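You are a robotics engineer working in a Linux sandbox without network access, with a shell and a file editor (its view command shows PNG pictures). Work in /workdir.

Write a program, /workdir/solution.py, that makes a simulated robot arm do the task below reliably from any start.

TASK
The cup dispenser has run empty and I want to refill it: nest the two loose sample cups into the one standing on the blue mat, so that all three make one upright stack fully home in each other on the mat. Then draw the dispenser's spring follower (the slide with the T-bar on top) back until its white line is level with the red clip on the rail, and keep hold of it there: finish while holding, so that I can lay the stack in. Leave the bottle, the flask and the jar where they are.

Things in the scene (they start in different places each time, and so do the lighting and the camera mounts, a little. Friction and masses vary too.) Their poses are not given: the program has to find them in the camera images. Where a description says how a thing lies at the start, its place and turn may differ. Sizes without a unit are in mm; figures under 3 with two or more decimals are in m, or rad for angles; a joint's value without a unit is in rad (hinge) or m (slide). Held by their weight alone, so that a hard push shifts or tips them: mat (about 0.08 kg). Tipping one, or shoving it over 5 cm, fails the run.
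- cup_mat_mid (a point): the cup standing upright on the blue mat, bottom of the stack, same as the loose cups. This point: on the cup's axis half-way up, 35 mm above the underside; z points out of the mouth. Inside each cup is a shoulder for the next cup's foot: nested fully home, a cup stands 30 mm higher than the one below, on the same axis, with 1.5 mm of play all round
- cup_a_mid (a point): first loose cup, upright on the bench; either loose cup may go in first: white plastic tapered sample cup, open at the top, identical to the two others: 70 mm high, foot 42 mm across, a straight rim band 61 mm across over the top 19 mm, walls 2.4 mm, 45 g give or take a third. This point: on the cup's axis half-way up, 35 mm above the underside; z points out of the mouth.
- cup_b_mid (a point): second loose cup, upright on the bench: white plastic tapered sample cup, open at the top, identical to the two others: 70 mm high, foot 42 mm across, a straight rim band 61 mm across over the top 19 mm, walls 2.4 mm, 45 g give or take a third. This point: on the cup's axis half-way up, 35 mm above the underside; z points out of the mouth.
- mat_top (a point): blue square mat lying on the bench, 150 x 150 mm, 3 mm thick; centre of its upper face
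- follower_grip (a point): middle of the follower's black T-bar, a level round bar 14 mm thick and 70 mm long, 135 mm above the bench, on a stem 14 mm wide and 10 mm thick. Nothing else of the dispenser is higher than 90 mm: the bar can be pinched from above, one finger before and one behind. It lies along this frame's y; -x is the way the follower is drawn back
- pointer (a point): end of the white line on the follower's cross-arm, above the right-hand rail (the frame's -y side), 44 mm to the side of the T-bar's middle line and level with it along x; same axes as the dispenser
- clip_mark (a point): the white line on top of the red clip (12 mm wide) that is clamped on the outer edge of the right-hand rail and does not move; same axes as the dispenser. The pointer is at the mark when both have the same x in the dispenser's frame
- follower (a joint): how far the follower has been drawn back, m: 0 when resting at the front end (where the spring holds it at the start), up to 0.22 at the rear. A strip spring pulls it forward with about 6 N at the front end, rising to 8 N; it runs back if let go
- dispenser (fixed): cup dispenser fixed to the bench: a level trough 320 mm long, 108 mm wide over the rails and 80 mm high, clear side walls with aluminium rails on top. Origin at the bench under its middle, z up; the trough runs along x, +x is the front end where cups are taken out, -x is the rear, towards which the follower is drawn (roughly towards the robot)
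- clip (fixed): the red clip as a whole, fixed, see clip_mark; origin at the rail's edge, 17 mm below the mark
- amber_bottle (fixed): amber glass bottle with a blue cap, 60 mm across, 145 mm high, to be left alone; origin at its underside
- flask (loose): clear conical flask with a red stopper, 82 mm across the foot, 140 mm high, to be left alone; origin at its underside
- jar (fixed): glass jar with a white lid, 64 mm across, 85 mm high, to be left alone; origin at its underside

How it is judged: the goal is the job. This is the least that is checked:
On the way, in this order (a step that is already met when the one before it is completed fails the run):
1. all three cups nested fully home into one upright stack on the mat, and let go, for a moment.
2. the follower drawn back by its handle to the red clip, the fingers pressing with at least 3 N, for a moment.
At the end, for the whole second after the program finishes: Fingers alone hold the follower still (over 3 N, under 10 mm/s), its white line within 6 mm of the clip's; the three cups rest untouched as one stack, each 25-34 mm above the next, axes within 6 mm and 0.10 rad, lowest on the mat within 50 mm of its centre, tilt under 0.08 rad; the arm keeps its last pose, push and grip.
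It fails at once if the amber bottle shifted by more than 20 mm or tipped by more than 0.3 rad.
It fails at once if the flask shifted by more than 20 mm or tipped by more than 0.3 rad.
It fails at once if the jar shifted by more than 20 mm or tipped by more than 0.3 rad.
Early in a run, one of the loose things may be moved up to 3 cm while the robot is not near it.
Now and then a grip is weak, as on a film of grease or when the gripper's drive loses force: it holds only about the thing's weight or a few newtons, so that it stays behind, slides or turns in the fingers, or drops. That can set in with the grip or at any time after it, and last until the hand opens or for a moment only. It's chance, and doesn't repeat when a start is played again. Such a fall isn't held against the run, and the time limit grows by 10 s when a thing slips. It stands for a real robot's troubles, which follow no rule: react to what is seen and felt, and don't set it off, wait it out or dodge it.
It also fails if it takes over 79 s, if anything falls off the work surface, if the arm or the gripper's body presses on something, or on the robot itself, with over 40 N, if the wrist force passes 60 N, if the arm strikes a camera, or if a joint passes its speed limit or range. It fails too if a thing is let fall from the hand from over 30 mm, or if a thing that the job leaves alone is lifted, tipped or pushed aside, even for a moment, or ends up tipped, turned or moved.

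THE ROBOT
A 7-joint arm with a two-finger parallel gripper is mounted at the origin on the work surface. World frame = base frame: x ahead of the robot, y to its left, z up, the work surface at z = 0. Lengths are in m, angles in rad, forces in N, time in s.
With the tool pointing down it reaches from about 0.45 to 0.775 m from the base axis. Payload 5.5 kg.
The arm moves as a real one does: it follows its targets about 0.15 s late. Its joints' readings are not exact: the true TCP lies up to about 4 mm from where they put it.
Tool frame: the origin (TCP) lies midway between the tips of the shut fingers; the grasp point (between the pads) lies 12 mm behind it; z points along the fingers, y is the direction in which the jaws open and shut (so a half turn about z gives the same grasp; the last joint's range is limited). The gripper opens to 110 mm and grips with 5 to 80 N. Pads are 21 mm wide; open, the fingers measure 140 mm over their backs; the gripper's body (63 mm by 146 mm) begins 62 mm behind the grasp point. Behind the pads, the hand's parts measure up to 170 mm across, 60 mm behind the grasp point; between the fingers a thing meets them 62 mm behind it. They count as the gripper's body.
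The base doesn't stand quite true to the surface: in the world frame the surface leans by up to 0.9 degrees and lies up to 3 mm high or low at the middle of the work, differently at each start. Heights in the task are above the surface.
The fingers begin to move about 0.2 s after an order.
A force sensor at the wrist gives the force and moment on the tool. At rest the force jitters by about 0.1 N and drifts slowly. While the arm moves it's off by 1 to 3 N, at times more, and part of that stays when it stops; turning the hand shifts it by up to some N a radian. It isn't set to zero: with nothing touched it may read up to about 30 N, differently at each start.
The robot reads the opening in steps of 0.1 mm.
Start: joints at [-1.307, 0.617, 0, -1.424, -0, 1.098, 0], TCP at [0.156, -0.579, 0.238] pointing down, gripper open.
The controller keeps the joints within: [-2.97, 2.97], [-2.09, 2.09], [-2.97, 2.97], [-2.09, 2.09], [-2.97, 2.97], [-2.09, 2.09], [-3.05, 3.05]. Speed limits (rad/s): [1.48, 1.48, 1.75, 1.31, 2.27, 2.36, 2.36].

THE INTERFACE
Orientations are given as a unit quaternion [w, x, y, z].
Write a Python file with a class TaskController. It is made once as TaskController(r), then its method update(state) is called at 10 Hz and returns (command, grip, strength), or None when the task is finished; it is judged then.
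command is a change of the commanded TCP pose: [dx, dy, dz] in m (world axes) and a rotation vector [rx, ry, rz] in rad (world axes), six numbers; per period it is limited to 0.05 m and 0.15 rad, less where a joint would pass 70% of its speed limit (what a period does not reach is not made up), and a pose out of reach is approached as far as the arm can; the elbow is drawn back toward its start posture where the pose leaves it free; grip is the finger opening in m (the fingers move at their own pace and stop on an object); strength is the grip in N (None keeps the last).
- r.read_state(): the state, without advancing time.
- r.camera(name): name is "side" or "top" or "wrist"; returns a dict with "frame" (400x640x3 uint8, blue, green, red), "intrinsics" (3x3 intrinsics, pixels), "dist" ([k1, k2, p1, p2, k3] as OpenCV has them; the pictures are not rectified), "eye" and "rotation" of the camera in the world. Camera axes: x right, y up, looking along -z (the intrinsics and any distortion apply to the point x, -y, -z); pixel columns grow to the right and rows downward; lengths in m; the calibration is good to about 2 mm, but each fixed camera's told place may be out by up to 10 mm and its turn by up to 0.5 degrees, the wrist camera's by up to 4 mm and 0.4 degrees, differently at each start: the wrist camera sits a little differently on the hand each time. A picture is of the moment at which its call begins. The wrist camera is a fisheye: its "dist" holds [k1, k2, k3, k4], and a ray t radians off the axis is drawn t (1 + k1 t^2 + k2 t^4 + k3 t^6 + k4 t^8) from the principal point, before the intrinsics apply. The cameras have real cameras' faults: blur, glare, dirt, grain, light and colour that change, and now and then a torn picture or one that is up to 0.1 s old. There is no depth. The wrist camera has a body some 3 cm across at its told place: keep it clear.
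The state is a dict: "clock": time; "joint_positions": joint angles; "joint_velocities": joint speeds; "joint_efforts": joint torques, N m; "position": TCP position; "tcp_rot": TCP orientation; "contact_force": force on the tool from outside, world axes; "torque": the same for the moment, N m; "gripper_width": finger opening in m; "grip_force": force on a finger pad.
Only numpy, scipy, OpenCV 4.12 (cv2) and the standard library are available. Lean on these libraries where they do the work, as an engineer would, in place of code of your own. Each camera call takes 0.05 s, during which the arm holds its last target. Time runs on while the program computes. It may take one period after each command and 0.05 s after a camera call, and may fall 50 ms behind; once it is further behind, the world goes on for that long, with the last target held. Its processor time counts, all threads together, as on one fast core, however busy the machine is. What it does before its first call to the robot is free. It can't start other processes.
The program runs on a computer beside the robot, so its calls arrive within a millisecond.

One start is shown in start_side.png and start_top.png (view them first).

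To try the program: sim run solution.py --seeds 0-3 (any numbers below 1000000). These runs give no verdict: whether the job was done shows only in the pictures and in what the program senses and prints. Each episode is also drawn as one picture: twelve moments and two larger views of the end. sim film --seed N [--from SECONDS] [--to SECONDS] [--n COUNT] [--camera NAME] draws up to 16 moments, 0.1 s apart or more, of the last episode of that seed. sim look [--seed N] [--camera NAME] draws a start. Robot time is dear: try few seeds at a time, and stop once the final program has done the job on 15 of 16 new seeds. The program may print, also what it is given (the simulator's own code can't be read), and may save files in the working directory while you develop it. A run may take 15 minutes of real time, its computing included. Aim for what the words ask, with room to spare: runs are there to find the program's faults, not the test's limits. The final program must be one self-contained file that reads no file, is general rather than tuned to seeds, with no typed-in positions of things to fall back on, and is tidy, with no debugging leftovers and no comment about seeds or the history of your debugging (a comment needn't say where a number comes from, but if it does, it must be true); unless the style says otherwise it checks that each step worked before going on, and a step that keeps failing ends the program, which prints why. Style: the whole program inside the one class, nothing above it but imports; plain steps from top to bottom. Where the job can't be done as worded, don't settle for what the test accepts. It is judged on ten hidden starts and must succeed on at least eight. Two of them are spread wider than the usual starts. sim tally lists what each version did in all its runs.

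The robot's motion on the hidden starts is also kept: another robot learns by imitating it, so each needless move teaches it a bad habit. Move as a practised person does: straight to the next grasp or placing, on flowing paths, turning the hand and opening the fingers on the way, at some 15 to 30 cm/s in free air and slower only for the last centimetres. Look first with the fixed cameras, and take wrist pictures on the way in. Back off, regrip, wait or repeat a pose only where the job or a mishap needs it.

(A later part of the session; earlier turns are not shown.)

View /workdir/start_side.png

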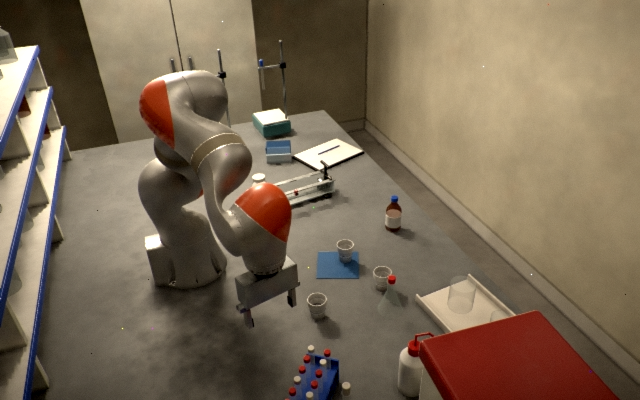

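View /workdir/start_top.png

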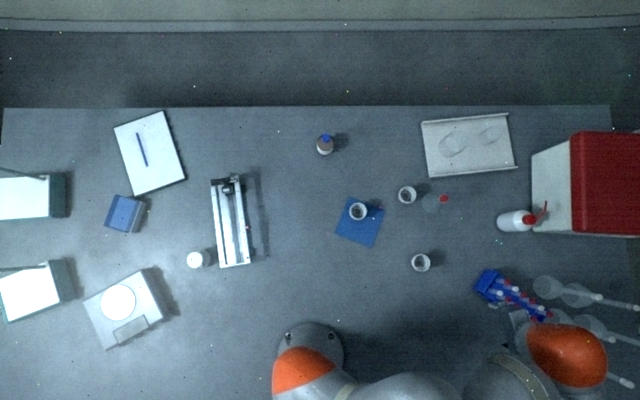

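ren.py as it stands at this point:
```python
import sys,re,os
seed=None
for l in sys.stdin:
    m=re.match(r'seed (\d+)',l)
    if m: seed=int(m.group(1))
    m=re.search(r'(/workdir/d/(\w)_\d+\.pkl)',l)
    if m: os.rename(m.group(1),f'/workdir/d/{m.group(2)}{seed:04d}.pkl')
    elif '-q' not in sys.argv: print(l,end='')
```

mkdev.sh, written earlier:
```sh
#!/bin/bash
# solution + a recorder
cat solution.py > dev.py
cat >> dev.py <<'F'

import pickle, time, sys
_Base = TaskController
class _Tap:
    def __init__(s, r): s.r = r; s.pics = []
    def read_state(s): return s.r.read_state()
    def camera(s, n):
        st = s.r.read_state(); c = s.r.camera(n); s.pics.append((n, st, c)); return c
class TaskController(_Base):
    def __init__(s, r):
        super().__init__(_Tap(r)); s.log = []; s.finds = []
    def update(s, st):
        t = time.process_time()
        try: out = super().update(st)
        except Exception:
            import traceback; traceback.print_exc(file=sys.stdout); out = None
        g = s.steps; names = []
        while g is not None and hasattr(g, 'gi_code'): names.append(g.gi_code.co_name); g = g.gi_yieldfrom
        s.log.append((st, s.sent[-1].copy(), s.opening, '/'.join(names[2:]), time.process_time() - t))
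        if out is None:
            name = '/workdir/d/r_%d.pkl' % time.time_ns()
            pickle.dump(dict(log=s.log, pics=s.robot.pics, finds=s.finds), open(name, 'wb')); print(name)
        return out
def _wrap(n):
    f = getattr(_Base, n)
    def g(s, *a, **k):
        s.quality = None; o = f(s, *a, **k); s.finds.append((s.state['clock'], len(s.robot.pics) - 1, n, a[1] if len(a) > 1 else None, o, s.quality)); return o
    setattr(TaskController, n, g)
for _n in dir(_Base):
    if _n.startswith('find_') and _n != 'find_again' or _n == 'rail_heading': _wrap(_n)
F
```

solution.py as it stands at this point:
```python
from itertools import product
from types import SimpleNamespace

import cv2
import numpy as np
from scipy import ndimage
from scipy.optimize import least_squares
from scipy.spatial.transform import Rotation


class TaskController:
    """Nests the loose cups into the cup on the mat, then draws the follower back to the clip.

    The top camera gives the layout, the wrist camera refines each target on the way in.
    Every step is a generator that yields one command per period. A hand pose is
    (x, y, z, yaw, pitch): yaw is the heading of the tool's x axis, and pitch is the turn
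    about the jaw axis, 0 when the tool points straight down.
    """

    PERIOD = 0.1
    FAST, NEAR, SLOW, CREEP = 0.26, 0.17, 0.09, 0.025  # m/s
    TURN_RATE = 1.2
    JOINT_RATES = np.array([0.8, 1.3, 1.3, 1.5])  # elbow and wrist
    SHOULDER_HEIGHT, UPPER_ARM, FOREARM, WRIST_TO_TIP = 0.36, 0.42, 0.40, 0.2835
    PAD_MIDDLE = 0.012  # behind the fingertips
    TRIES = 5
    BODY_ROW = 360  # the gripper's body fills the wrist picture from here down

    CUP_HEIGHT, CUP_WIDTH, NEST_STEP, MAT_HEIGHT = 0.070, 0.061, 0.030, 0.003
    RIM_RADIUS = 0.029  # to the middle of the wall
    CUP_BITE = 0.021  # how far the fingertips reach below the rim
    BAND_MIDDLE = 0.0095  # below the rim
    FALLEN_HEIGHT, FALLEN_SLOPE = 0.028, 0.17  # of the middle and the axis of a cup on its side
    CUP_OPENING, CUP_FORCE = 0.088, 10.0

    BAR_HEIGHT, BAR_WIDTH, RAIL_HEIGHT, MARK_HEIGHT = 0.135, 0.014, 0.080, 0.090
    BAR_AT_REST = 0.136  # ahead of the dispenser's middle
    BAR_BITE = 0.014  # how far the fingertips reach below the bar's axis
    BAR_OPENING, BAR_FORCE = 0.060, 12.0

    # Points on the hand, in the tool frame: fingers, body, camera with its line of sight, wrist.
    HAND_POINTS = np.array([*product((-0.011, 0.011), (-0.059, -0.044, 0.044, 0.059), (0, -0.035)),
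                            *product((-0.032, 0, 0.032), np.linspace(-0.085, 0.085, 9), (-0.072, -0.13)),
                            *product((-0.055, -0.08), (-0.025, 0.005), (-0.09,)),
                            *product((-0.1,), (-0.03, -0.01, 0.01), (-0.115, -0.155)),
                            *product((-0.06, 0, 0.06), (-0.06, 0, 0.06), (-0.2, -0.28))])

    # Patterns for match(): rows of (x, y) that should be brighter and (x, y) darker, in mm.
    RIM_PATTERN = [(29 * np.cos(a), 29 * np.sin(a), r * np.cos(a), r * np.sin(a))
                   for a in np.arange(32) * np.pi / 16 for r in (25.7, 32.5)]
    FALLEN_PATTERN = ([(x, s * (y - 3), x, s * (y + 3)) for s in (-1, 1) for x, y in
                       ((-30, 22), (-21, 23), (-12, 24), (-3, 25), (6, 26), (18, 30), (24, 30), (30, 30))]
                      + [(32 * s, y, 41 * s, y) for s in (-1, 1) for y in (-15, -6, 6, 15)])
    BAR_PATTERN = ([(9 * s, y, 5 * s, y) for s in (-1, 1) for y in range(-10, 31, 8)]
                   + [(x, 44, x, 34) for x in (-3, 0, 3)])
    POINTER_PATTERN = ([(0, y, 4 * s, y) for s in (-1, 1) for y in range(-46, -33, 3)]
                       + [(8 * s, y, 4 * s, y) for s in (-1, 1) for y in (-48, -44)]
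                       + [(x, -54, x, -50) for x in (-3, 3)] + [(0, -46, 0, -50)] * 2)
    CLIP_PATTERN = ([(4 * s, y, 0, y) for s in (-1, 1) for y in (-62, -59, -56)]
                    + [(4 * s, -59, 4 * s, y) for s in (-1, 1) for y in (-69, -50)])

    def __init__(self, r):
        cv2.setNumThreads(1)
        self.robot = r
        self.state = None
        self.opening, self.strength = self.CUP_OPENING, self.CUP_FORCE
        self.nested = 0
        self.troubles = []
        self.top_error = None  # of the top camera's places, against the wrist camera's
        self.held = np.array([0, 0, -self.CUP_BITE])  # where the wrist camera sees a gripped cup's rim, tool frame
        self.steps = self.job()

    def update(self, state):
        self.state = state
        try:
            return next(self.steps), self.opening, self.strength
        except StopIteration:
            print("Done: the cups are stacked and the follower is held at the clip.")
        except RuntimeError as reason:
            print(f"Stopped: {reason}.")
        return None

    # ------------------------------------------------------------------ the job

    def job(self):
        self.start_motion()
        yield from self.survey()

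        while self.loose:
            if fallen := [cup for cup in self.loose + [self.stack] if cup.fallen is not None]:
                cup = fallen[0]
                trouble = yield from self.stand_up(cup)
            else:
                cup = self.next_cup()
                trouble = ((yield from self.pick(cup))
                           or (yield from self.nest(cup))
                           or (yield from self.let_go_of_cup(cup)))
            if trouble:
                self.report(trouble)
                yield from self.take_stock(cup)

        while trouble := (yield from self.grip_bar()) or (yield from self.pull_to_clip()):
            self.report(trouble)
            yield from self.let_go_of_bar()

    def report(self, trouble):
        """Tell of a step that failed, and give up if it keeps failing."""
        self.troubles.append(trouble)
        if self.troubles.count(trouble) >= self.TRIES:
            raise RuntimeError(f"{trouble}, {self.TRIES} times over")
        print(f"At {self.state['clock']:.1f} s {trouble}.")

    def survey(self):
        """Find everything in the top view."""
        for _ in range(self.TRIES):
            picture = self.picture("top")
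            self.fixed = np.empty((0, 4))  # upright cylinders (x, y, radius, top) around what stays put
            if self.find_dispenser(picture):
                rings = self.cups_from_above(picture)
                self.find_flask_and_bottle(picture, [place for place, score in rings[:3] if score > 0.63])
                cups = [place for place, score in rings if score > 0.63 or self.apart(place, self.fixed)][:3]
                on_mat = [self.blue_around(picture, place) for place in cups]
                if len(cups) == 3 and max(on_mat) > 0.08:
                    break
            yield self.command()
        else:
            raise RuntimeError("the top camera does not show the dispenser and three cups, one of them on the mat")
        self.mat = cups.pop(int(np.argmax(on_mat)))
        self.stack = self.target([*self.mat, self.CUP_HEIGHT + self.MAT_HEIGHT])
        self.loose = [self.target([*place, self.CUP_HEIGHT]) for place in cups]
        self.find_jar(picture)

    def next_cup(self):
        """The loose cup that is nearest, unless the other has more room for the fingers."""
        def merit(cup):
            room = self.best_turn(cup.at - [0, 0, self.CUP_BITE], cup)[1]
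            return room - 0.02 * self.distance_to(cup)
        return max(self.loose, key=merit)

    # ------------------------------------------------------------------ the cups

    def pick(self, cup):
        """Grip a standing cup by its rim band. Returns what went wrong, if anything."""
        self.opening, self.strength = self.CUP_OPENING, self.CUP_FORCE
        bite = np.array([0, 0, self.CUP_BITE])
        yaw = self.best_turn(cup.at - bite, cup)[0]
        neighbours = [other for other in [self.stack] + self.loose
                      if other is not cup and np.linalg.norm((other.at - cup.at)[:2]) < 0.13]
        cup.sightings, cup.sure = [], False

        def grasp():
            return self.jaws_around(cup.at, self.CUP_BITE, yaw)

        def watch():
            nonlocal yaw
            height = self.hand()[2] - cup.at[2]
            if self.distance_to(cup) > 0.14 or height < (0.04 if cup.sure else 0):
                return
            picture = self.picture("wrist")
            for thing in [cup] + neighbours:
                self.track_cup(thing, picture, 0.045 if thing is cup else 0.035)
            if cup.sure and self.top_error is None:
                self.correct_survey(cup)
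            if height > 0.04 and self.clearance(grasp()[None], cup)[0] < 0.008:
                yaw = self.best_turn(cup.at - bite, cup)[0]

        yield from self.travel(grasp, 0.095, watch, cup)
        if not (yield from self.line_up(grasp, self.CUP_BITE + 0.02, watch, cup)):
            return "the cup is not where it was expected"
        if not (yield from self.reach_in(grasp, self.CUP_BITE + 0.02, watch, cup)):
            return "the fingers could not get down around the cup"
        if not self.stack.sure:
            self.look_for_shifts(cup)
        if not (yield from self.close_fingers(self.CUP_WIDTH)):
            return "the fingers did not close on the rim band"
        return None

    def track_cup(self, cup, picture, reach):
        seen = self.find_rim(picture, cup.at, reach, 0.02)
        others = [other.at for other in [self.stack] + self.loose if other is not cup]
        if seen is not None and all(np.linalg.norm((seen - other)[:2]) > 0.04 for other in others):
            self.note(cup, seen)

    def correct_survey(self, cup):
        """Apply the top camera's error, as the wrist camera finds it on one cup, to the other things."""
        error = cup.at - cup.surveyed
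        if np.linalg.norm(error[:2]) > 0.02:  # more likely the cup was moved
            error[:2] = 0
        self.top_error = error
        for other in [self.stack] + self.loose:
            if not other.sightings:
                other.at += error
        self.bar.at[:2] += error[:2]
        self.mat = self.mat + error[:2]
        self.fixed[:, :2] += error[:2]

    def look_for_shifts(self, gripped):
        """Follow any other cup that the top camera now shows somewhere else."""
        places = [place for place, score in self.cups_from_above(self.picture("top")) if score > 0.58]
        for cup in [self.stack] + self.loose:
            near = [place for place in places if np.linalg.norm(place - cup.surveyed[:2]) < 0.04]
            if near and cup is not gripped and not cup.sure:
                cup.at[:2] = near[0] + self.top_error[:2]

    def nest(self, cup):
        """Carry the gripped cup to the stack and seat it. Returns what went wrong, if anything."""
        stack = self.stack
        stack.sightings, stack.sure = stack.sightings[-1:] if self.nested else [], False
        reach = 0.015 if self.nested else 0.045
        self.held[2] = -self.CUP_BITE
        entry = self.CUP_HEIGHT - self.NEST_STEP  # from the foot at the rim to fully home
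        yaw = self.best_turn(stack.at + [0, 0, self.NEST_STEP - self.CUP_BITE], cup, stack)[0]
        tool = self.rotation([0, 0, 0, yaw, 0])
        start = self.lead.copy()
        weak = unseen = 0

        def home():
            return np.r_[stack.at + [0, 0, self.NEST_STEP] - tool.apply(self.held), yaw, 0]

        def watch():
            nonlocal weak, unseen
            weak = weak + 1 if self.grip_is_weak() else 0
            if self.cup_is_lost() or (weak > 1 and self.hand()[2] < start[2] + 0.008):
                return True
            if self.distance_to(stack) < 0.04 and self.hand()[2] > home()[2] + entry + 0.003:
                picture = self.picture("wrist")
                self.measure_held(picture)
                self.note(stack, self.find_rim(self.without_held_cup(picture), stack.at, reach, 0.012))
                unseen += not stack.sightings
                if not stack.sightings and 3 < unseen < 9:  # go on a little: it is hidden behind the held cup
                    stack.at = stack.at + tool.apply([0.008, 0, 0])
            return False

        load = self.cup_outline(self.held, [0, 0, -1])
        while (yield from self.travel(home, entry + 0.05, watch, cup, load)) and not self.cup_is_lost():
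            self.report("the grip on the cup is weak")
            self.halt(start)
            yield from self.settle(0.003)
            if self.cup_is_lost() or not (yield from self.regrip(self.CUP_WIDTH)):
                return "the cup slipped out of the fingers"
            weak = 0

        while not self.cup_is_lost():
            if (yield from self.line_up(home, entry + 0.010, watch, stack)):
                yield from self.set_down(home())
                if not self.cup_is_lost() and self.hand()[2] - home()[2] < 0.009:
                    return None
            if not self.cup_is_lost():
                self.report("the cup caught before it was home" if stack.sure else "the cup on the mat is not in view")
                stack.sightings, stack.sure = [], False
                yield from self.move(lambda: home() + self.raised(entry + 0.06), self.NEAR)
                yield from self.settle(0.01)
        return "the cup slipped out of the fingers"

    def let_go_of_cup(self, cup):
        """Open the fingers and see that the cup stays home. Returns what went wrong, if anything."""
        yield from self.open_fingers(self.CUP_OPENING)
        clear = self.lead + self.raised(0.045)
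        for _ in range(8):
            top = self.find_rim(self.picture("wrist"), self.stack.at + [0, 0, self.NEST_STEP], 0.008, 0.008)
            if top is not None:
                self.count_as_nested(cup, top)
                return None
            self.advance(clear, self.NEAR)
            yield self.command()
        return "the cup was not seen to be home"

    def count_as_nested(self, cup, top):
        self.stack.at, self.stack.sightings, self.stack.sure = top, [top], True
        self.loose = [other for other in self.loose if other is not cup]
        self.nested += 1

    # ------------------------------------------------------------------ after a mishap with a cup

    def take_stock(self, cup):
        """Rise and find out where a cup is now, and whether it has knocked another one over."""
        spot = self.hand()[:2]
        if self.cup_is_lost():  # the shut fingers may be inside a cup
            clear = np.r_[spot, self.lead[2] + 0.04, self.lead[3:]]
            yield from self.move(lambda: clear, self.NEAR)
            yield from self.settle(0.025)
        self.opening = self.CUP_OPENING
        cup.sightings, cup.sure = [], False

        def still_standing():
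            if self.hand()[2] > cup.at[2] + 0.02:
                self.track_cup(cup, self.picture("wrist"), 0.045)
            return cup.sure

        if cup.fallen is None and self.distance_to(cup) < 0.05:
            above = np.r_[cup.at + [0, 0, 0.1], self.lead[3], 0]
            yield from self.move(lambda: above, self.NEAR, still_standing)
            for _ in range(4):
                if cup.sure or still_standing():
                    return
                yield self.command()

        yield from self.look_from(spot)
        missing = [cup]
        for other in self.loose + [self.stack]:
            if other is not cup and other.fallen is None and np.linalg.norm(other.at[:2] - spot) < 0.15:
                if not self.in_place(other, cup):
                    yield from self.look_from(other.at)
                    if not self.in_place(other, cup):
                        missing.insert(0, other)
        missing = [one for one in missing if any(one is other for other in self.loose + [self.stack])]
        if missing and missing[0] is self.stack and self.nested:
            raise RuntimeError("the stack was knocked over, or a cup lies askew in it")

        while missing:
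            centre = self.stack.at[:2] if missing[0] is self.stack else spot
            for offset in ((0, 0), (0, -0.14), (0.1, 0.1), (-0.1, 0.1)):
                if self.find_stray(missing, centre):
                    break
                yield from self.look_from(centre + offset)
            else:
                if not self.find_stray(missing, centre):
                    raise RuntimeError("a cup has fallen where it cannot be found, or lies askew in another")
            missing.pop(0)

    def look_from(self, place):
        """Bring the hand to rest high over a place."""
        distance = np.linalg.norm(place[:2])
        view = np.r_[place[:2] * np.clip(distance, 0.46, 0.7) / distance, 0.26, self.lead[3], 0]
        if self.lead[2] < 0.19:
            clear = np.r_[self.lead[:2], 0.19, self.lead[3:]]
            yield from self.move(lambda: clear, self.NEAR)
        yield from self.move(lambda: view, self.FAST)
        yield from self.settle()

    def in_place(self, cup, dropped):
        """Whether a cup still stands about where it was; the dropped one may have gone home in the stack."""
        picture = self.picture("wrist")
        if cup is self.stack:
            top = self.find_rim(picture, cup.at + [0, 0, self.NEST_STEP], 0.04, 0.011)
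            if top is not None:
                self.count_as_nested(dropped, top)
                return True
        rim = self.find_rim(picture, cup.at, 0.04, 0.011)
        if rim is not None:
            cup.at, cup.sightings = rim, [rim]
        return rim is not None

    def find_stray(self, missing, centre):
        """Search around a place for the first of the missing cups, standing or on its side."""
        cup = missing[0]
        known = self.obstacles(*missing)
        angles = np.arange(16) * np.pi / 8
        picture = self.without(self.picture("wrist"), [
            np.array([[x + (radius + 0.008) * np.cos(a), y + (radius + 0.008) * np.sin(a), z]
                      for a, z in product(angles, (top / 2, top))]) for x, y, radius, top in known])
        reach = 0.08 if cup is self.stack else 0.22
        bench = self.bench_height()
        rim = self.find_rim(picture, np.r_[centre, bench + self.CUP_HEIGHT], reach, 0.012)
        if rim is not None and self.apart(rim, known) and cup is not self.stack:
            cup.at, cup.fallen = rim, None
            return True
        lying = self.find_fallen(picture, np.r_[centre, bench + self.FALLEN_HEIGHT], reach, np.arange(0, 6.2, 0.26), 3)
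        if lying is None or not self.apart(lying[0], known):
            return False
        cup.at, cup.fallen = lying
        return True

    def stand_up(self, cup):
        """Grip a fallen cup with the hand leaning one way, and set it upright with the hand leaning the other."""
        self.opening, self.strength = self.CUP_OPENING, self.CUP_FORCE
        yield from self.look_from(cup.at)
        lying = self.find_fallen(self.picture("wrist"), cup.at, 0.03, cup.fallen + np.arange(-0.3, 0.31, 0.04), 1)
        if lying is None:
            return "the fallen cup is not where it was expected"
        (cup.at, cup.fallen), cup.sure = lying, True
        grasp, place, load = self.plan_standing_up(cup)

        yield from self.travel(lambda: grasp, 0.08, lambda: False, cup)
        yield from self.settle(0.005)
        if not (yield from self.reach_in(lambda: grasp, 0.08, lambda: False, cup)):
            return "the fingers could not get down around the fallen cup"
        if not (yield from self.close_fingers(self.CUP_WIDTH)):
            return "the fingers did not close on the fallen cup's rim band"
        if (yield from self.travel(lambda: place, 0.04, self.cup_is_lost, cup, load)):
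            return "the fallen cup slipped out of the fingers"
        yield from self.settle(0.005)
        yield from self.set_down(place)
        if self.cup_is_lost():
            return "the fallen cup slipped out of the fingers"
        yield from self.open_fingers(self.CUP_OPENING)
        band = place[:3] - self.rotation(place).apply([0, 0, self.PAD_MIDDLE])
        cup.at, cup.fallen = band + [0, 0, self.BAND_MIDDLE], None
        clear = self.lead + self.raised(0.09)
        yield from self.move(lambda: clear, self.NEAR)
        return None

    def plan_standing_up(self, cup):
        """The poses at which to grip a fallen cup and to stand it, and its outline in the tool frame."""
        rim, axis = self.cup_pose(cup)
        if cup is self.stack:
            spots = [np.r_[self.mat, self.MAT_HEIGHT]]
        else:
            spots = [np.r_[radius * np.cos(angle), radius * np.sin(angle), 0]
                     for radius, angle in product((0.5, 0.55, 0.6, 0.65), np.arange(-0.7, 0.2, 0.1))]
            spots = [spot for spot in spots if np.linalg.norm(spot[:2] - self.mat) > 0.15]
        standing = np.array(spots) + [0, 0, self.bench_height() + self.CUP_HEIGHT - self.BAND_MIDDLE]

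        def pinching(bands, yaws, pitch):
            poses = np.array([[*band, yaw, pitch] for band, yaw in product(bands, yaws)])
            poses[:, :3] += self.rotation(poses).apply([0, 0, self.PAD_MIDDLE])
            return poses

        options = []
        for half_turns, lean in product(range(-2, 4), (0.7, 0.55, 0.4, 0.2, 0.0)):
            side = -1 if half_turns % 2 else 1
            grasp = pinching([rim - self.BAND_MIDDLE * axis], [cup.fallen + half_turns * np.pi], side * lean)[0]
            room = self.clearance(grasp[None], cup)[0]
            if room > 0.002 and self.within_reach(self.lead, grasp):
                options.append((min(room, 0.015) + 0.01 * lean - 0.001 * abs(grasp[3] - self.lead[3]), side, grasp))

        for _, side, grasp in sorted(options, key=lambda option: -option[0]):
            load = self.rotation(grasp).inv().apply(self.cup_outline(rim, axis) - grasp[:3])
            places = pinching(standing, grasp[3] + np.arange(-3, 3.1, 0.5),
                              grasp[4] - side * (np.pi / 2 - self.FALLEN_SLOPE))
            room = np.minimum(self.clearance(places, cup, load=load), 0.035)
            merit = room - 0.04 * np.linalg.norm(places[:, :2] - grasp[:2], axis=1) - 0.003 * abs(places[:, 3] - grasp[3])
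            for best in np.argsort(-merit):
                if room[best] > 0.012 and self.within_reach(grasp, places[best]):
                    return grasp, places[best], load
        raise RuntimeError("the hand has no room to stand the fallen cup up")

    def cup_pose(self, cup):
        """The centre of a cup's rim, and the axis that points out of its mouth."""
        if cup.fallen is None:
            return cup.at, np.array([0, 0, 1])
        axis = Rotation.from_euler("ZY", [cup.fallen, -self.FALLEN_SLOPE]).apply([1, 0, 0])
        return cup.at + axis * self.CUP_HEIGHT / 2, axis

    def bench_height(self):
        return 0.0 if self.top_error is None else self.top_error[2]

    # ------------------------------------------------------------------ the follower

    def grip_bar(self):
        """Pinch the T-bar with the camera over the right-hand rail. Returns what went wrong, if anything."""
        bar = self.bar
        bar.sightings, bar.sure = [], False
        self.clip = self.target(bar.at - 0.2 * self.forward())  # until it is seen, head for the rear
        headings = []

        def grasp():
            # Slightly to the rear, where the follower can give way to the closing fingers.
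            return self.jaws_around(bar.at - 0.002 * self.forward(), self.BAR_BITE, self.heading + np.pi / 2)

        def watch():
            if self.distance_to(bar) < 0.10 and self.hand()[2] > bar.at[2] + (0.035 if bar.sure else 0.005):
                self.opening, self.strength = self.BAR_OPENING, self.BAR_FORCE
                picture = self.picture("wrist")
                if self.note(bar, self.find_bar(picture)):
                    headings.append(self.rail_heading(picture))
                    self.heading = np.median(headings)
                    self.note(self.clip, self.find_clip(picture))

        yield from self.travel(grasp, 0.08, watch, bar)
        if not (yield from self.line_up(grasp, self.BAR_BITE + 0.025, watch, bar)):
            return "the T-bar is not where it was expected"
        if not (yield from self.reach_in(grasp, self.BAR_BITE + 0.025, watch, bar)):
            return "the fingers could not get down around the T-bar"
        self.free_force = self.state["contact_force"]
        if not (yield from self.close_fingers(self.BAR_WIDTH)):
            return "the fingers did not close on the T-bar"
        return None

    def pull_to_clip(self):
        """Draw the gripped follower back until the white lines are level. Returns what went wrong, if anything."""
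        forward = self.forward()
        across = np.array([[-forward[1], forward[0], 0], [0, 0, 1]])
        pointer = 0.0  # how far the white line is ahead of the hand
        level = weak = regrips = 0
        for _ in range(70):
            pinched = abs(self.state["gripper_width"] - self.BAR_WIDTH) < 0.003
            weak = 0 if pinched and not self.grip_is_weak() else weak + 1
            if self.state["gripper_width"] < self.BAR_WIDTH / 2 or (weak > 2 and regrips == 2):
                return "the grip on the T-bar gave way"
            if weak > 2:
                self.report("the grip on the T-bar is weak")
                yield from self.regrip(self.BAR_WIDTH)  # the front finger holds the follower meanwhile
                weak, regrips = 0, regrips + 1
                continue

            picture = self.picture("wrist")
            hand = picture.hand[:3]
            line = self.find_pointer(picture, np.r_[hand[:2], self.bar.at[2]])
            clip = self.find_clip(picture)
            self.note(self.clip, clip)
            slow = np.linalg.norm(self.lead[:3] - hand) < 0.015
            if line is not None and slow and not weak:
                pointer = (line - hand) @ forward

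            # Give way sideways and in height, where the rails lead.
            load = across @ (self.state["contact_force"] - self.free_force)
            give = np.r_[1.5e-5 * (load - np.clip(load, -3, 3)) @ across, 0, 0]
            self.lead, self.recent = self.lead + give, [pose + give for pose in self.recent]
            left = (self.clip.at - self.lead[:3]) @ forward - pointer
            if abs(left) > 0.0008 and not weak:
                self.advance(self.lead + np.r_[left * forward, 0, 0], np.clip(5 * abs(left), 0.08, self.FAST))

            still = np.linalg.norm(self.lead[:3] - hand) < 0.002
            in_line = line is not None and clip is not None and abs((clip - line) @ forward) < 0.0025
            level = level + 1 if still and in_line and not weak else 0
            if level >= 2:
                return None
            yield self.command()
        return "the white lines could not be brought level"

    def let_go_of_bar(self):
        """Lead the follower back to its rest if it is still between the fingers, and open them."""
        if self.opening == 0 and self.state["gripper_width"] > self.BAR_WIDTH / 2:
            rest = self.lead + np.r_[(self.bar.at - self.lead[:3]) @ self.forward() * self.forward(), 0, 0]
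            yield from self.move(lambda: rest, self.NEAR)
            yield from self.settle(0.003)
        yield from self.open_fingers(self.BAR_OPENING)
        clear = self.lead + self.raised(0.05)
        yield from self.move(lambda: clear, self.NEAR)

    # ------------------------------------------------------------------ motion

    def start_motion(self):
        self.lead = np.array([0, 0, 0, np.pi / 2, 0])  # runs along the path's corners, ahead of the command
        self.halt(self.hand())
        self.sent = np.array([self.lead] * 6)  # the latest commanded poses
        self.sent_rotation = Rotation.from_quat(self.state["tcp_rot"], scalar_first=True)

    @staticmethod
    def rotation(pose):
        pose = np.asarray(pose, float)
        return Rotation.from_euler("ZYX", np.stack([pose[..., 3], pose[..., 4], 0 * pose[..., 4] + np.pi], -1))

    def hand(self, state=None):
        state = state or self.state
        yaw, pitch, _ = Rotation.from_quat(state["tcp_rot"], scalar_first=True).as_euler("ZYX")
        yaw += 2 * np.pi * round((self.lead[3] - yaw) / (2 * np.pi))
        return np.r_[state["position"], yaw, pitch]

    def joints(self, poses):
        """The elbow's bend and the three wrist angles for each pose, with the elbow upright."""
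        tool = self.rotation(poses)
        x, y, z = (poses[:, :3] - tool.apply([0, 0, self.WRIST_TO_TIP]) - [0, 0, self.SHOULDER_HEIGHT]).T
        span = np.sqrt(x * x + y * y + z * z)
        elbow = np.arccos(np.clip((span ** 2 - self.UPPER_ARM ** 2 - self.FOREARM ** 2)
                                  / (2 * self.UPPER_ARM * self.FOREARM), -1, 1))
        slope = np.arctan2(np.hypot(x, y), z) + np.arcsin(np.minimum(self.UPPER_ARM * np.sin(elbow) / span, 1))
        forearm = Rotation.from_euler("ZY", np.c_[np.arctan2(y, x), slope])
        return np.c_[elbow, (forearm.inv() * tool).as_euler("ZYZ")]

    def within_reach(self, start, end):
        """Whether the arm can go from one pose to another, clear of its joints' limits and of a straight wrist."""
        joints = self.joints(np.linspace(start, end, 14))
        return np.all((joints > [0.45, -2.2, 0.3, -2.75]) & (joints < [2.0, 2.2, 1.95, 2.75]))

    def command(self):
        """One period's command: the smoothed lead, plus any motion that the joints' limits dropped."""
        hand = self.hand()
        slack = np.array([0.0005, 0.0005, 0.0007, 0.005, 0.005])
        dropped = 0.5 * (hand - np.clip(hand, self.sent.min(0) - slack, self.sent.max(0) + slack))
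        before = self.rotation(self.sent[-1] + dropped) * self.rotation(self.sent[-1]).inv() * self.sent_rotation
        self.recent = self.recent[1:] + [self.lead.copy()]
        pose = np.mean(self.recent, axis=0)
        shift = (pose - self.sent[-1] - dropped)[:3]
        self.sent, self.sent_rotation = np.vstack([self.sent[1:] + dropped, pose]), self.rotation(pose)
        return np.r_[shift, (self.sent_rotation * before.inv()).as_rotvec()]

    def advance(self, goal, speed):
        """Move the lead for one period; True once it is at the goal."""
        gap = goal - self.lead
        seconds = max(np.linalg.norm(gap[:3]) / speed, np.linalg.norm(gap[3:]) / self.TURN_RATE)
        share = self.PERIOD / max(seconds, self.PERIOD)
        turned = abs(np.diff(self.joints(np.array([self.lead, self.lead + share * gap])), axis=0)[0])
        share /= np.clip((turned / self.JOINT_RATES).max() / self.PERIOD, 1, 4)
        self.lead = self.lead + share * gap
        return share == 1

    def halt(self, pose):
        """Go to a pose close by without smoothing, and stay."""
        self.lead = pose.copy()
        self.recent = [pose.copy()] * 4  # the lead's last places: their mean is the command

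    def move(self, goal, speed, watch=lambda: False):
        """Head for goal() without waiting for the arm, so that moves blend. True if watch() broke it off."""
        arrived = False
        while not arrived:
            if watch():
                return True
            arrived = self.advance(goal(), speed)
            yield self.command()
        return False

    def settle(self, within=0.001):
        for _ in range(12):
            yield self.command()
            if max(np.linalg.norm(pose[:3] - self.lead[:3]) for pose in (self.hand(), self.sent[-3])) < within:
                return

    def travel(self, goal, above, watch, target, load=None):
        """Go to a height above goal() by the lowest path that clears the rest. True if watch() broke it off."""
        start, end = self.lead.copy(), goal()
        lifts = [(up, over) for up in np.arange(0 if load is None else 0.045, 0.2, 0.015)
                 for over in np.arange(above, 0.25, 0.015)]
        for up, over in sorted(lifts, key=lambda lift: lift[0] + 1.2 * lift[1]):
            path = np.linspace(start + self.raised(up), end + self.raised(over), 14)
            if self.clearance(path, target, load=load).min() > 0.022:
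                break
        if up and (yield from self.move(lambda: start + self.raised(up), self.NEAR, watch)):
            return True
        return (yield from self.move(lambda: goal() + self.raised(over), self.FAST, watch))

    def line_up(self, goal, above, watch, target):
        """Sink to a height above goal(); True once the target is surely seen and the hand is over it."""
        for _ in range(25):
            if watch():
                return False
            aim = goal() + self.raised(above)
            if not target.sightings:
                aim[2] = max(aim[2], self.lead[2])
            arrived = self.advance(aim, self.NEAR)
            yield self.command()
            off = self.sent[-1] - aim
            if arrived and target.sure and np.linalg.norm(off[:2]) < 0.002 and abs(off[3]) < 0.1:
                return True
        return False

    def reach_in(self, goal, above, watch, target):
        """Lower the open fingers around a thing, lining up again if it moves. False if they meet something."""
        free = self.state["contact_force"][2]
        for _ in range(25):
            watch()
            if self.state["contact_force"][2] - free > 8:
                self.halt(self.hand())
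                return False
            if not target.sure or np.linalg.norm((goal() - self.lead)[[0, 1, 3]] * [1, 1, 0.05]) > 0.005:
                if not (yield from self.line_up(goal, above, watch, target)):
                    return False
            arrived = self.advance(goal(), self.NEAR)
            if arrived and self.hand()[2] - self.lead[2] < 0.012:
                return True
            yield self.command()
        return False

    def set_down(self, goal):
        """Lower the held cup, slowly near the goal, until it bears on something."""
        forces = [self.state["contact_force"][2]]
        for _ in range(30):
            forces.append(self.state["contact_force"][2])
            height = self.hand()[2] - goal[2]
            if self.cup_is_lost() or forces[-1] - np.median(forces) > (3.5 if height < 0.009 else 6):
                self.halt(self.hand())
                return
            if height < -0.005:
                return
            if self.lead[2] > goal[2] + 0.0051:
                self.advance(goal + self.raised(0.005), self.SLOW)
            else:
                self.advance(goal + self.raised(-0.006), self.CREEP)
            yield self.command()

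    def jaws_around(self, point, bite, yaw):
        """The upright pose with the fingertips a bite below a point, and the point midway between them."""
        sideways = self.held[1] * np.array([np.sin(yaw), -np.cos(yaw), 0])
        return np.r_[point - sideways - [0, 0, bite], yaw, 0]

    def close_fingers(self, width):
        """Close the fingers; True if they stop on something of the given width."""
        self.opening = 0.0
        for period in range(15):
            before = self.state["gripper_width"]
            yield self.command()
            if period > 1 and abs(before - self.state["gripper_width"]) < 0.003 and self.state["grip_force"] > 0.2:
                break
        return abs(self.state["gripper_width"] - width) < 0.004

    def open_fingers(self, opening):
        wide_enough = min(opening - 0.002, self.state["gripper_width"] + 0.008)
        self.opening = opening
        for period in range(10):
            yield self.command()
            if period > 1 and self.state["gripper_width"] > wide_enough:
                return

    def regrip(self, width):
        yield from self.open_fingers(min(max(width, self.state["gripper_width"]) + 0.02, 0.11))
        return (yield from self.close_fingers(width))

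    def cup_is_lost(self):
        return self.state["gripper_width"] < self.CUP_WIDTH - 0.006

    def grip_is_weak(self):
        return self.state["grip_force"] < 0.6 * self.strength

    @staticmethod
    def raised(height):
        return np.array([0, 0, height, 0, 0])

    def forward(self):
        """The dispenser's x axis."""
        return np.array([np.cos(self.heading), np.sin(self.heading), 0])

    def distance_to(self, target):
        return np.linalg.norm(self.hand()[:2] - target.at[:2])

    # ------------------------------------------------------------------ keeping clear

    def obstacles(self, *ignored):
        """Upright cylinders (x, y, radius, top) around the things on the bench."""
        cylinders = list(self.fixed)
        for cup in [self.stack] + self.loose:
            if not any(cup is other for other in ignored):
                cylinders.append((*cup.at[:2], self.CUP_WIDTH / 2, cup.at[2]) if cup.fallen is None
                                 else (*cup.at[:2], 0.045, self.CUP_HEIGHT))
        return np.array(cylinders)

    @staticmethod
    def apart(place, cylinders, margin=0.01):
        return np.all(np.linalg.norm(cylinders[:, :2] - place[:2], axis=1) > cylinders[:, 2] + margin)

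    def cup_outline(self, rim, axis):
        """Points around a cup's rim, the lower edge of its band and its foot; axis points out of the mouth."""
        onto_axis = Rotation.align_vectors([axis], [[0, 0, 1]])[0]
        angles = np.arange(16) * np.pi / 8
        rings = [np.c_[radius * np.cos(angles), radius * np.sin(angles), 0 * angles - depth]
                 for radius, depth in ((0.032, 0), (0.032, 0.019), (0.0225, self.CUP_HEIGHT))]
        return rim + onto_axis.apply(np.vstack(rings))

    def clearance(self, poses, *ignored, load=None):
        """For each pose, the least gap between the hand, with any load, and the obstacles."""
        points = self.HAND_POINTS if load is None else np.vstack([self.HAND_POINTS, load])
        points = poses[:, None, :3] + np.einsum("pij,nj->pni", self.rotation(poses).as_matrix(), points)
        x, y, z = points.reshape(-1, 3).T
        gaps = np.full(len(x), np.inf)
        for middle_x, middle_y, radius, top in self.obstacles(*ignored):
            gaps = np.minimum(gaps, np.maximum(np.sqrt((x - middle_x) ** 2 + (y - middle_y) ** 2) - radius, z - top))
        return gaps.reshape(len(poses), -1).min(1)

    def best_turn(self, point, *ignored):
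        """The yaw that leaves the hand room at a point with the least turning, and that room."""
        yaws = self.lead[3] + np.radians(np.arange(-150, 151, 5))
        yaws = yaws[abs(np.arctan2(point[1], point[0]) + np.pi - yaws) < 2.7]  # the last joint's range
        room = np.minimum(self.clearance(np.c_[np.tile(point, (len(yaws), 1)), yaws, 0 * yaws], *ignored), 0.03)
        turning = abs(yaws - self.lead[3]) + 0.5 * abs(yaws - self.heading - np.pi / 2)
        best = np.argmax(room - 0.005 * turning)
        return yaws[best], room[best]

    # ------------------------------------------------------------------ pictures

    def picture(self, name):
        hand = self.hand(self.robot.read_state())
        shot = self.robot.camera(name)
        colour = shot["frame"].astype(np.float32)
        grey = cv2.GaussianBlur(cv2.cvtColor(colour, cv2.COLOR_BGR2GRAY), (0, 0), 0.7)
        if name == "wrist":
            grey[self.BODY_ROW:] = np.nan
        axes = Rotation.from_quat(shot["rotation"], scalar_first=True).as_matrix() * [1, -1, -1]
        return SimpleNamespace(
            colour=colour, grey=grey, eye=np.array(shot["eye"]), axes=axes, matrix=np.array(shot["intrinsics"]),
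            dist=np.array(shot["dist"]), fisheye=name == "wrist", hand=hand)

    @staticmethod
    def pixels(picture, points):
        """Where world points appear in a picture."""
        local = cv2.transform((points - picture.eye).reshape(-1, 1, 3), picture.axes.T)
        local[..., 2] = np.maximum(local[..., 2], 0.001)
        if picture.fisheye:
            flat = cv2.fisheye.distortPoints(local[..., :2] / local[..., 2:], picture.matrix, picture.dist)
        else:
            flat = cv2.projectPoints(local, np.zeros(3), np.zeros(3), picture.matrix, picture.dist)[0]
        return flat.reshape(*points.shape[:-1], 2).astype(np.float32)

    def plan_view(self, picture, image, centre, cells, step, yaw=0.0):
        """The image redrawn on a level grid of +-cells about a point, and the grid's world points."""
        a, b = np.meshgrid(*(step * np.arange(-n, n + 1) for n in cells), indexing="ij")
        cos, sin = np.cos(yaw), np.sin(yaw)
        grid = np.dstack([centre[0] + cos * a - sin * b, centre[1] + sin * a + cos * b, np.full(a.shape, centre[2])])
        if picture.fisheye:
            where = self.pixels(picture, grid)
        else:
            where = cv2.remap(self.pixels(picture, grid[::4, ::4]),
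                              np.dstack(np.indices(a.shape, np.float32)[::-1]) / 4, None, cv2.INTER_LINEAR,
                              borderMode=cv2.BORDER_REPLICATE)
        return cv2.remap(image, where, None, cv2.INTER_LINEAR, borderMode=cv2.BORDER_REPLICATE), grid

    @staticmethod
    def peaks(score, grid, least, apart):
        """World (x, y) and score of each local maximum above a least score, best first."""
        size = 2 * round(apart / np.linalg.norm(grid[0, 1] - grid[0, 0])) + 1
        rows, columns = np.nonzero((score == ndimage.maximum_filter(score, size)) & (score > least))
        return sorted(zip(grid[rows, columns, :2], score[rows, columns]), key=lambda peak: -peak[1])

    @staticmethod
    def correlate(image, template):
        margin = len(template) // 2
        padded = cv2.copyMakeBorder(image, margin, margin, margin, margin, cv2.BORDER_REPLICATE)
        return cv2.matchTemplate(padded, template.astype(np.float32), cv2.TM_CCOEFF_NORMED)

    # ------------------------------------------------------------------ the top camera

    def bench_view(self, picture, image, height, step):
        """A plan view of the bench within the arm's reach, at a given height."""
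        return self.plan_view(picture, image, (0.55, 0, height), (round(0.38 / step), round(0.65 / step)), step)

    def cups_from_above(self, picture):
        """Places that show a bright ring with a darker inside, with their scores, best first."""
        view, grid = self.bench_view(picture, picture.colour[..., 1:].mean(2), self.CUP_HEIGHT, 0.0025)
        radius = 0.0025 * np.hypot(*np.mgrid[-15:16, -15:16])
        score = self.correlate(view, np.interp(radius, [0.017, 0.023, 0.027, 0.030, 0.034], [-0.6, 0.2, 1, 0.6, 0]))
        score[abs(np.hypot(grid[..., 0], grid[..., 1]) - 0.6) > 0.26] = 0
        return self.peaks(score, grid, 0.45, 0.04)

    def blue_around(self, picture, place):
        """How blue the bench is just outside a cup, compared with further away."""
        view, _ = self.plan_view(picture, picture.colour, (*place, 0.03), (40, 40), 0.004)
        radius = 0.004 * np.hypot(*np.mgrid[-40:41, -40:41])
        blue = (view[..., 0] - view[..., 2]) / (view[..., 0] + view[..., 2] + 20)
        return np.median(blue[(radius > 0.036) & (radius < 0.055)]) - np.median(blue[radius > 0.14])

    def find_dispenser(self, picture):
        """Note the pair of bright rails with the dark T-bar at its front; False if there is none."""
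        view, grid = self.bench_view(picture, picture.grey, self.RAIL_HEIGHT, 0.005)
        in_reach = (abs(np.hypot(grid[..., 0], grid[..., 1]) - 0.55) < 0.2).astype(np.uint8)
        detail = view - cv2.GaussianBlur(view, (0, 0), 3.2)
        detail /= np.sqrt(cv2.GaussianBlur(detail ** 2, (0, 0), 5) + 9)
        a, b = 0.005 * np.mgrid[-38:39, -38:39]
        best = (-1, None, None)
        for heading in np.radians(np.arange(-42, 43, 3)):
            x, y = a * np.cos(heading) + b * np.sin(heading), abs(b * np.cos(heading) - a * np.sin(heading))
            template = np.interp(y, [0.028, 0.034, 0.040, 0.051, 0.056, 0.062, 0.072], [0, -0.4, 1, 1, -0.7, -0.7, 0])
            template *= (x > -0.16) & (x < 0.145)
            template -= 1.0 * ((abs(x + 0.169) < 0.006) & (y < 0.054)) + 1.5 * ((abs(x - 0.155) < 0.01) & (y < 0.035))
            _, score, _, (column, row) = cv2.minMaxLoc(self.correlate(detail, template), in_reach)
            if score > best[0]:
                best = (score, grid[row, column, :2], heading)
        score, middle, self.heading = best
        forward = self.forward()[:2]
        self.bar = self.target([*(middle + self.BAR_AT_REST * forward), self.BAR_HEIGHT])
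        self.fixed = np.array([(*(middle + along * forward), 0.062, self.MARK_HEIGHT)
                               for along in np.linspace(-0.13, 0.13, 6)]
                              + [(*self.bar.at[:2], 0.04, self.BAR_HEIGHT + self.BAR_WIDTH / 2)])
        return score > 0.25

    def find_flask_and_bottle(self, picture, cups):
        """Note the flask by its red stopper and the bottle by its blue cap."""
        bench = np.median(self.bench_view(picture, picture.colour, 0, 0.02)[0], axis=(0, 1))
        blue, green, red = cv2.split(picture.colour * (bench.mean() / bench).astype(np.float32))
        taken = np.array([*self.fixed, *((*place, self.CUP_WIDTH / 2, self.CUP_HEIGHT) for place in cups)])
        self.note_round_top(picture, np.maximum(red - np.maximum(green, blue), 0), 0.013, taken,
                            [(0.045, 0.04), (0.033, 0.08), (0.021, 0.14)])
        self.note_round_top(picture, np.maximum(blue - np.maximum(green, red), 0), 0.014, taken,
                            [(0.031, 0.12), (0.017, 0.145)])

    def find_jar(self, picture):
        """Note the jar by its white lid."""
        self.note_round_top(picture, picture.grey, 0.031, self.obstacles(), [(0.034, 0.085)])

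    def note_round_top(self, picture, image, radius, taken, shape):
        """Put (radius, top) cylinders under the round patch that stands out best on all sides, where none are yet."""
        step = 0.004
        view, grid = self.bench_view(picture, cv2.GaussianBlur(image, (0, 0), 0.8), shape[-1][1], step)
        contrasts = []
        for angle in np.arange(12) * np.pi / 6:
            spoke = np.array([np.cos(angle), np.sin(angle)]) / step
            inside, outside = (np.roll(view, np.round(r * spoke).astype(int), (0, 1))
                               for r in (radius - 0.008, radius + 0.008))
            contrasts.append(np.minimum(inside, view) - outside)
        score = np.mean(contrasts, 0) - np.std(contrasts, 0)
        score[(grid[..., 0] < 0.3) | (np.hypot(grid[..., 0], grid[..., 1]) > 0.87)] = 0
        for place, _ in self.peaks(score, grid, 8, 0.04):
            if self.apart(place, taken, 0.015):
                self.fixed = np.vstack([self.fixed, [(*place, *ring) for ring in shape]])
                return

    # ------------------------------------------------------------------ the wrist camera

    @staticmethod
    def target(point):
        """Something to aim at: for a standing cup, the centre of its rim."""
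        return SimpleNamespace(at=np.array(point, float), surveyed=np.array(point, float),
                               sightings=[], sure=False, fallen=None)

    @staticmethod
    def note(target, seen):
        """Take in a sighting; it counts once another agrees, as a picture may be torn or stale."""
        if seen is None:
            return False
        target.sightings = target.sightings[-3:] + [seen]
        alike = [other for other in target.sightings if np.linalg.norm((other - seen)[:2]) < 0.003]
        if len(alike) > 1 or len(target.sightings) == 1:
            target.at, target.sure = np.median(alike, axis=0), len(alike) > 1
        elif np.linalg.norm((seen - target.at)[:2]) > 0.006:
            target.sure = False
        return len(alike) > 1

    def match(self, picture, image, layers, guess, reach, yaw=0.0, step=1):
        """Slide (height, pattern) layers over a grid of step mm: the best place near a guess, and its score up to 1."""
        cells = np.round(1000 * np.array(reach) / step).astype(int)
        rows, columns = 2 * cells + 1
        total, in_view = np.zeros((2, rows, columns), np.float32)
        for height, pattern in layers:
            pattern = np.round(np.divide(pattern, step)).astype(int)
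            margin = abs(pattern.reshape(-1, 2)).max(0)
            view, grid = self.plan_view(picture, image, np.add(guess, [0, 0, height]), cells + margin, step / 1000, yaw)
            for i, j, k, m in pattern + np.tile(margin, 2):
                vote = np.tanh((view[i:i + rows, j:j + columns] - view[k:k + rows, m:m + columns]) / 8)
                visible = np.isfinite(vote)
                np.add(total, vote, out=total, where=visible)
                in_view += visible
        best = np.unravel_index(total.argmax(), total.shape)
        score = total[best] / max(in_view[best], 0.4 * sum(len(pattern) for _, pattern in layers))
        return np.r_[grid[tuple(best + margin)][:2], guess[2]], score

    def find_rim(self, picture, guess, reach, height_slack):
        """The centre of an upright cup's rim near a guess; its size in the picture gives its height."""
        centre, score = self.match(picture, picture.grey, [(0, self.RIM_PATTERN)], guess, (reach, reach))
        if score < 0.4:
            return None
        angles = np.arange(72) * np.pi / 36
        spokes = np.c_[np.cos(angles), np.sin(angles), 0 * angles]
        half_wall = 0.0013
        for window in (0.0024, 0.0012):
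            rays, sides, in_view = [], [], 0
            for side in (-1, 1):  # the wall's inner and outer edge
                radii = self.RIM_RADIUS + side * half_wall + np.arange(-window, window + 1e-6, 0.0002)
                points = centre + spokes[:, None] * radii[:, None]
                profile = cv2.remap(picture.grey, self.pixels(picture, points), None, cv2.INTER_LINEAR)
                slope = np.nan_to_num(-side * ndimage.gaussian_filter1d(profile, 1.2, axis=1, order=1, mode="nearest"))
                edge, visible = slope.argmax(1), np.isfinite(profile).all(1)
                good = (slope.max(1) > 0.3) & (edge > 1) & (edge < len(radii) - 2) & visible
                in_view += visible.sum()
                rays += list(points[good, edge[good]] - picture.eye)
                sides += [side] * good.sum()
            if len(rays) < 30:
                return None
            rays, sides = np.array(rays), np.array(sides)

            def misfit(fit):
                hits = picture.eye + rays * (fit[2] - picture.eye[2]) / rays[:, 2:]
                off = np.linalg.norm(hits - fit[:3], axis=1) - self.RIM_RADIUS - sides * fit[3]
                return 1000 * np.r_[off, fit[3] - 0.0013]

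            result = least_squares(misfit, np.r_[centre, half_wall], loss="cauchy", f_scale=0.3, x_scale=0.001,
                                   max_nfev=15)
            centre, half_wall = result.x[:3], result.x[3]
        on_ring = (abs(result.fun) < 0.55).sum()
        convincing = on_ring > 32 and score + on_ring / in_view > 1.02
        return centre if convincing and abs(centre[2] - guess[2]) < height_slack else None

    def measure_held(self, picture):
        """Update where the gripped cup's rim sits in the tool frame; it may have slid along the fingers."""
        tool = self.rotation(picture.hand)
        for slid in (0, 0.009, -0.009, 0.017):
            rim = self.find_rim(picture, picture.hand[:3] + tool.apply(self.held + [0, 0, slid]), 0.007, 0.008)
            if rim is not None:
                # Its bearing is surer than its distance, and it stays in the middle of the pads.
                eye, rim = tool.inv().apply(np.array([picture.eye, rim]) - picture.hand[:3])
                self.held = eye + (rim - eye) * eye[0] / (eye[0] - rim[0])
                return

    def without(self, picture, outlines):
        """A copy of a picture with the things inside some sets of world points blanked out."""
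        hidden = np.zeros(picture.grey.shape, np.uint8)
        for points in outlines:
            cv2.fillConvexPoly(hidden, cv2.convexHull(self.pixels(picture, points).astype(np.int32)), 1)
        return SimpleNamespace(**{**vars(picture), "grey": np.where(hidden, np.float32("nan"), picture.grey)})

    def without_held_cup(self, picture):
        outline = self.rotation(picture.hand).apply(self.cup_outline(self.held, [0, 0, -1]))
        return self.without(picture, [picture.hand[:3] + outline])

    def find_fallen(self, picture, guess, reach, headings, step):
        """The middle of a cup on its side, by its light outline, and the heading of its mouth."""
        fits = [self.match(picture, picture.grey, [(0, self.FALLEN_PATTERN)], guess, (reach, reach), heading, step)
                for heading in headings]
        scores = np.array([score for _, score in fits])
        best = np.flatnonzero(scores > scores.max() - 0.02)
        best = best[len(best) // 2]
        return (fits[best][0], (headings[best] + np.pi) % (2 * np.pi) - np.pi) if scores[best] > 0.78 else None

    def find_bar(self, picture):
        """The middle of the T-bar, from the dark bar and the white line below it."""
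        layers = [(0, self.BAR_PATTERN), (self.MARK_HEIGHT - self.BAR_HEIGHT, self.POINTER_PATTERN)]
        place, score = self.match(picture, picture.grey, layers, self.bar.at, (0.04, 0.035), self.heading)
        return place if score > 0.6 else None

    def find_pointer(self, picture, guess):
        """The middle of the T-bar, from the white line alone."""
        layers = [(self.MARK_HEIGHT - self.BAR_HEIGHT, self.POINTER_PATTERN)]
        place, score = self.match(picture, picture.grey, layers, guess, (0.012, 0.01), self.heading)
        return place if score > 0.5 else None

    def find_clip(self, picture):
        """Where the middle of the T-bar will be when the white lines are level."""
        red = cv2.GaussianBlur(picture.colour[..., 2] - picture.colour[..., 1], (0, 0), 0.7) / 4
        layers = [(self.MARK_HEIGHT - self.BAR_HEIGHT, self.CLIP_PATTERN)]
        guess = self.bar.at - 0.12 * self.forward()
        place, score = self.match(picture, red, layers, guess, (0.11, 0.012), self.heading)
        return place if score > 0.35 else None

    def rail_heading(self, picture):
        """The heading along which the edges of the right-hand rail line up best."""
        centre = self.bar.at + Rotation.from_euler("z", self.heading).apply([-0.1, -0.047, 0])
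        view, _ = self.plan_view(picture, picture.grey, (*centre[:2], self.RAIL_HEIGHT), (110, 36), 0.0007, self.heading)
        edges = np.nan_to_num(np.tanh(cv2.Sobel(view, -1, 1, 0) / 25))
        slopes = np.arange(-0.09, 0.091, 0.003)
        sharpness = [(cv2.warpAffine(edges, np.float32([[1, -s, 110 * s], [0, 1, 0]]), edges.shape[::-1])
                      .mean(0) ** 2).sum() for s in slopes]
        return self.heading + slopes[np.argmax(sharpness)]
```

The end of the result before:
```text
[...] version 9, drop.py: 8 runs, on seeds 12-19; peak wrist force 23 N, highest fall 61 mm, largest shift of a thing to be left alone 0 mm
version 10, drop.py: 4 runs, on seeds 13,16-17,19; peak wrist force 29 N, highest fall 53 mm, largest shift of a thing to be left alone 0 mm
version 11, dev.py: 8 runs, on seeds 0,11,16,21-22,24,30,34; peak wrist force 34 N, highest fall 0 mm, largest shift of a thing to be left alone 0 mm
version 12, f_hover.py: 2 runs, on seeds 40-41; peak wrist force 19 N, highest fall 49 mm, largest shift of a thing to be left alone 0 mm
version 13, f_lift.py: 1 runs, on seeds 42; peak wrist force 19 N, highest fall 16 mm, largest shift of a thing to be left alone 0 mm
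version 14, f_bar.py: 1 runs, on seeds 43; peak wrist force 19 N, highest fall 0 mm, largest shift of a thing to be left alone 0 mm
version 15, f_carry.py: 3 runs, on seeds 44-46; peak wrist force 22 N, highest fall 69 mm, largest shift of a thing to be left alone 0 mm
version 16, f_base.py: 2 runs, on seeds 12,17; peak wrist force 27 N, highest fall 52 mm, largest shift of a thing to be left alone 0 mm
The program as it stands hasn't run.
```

```bash
cd /workdir && cat > e.py <<'E'
s=open('solution.py').read()
def sub(a,b):
    global s
    assert s.count(a)==1,a
    s=s.replace(a,b)
sub("""            merit = room - 0.04 * np.linalg.norm(places[:, :2] - grasp[:2], axis=1) - 0.003 * abs(places[:, 3] - grasp[3])
""","""            way = places - grasp
            merit = room - 0.04 * np.linalg.norm(way[:, :2], axis=1) - 0.003 * abs(way[:, 3])
""")
sub("""        centre = self.bar.at + Rotation.from_euler("z", self.heading).apply([-0.1, -0.047, 0])
        view, _ = self.plan_view(picture, picture.grey, (*centre[:2], self.RAIL_HEIGHT), (110, 36), 0.0007, self.heading)
""","""        x, y, _ = self.bar.at + Rotation.from_euler("z", self.heading).apply([-0.1, -0.047, 0])
        view, _ = self.plan_view(picture, picture.grey, (x, y, self.RAIL_HEIGHT), (110, 36), 0.0007, self.heading)
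""")
open('solution.py','w').write(s)
E
python3 e.py; awk 'length>120{print FILENAME": "FNR}' solution.py; python3 -m pyflakes solution.py 2>&1 | head; sed -i 's/abs(s\[.grip_force.\]-15)/abs(s["grip_force"]-12)/' summ.py; ./mkdev.sh; sim run dev.py --seeds 100-103 | python3 ren.py | grep -v "drawn\|printed"; python3 summ.py 100 101 102 103
```

View /workdir/m.png

```text
seed 100: ran (20.94 s, 0.24 s of it while the program computed)
  peaks (forces smoothed over 0.04 s; joint_speed as a share of its limit): {'wrist_N': 19.15, 'joint_speed': 0.44}
    Done: the cups are stacked and the follower is held at the clip.
seed 101: ran (20.36 s, 0.06 s of it while the program computed)
  peaks (forces smoothed over 0.04 s; joint_speed as a share of its limit): {'wrist_N': 26.19, 'joint_speed': 0.45}
    Done: the cups are stacked and the follower is held at the clip.
seed 102: ran (20.72 s, 0.17 s of it while the program computed)
  peaks (forces smoothed over 0.04 s; joint_speed as a share of its limit): {'wrist_N': 18.57, 'joint_speed': 0.51}
    Done: the cups are stacked and the follower is held at the clip.
seed 103: ran (23.62 s, 0.07 s of it while the program computed)
  peaks (forces smoothed over 0.04 s; joint_speed as a share of its limit): {'wrist_N': 23.2, 'joint_speed': 0.57}
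    At 11.3 s the cup slipped out of the fingers.
    Done: the cups are stacked and the follower is held at the clip.
4 run
100 T 19.4 path 2.22 hover 0.4 yaw [ 74. 105.] pullF 18.0 [] []
101 T 18.9 path 2.13 hover 0.2 yaw [ 93. 105.] pullF 28.0 [] []
102 T 19.2 path 2.24 hover 0.2 yaw [ 84. 105.] pullF 14.0 [] []
103 T 22.1 path 2.22 hover 0.2 yaw [ 56. 105.] pullF 28.0 [] [(11.0, 9.0, 60), (11.1, 2.8, 59), (11.2, 2.8, 59), (11.3, 0.1, 51), (11.4, 0.0, 6), (11.5, 0.0, 1), (11.6, 0.0, 0), (11.7, 0.0, 0)]
```

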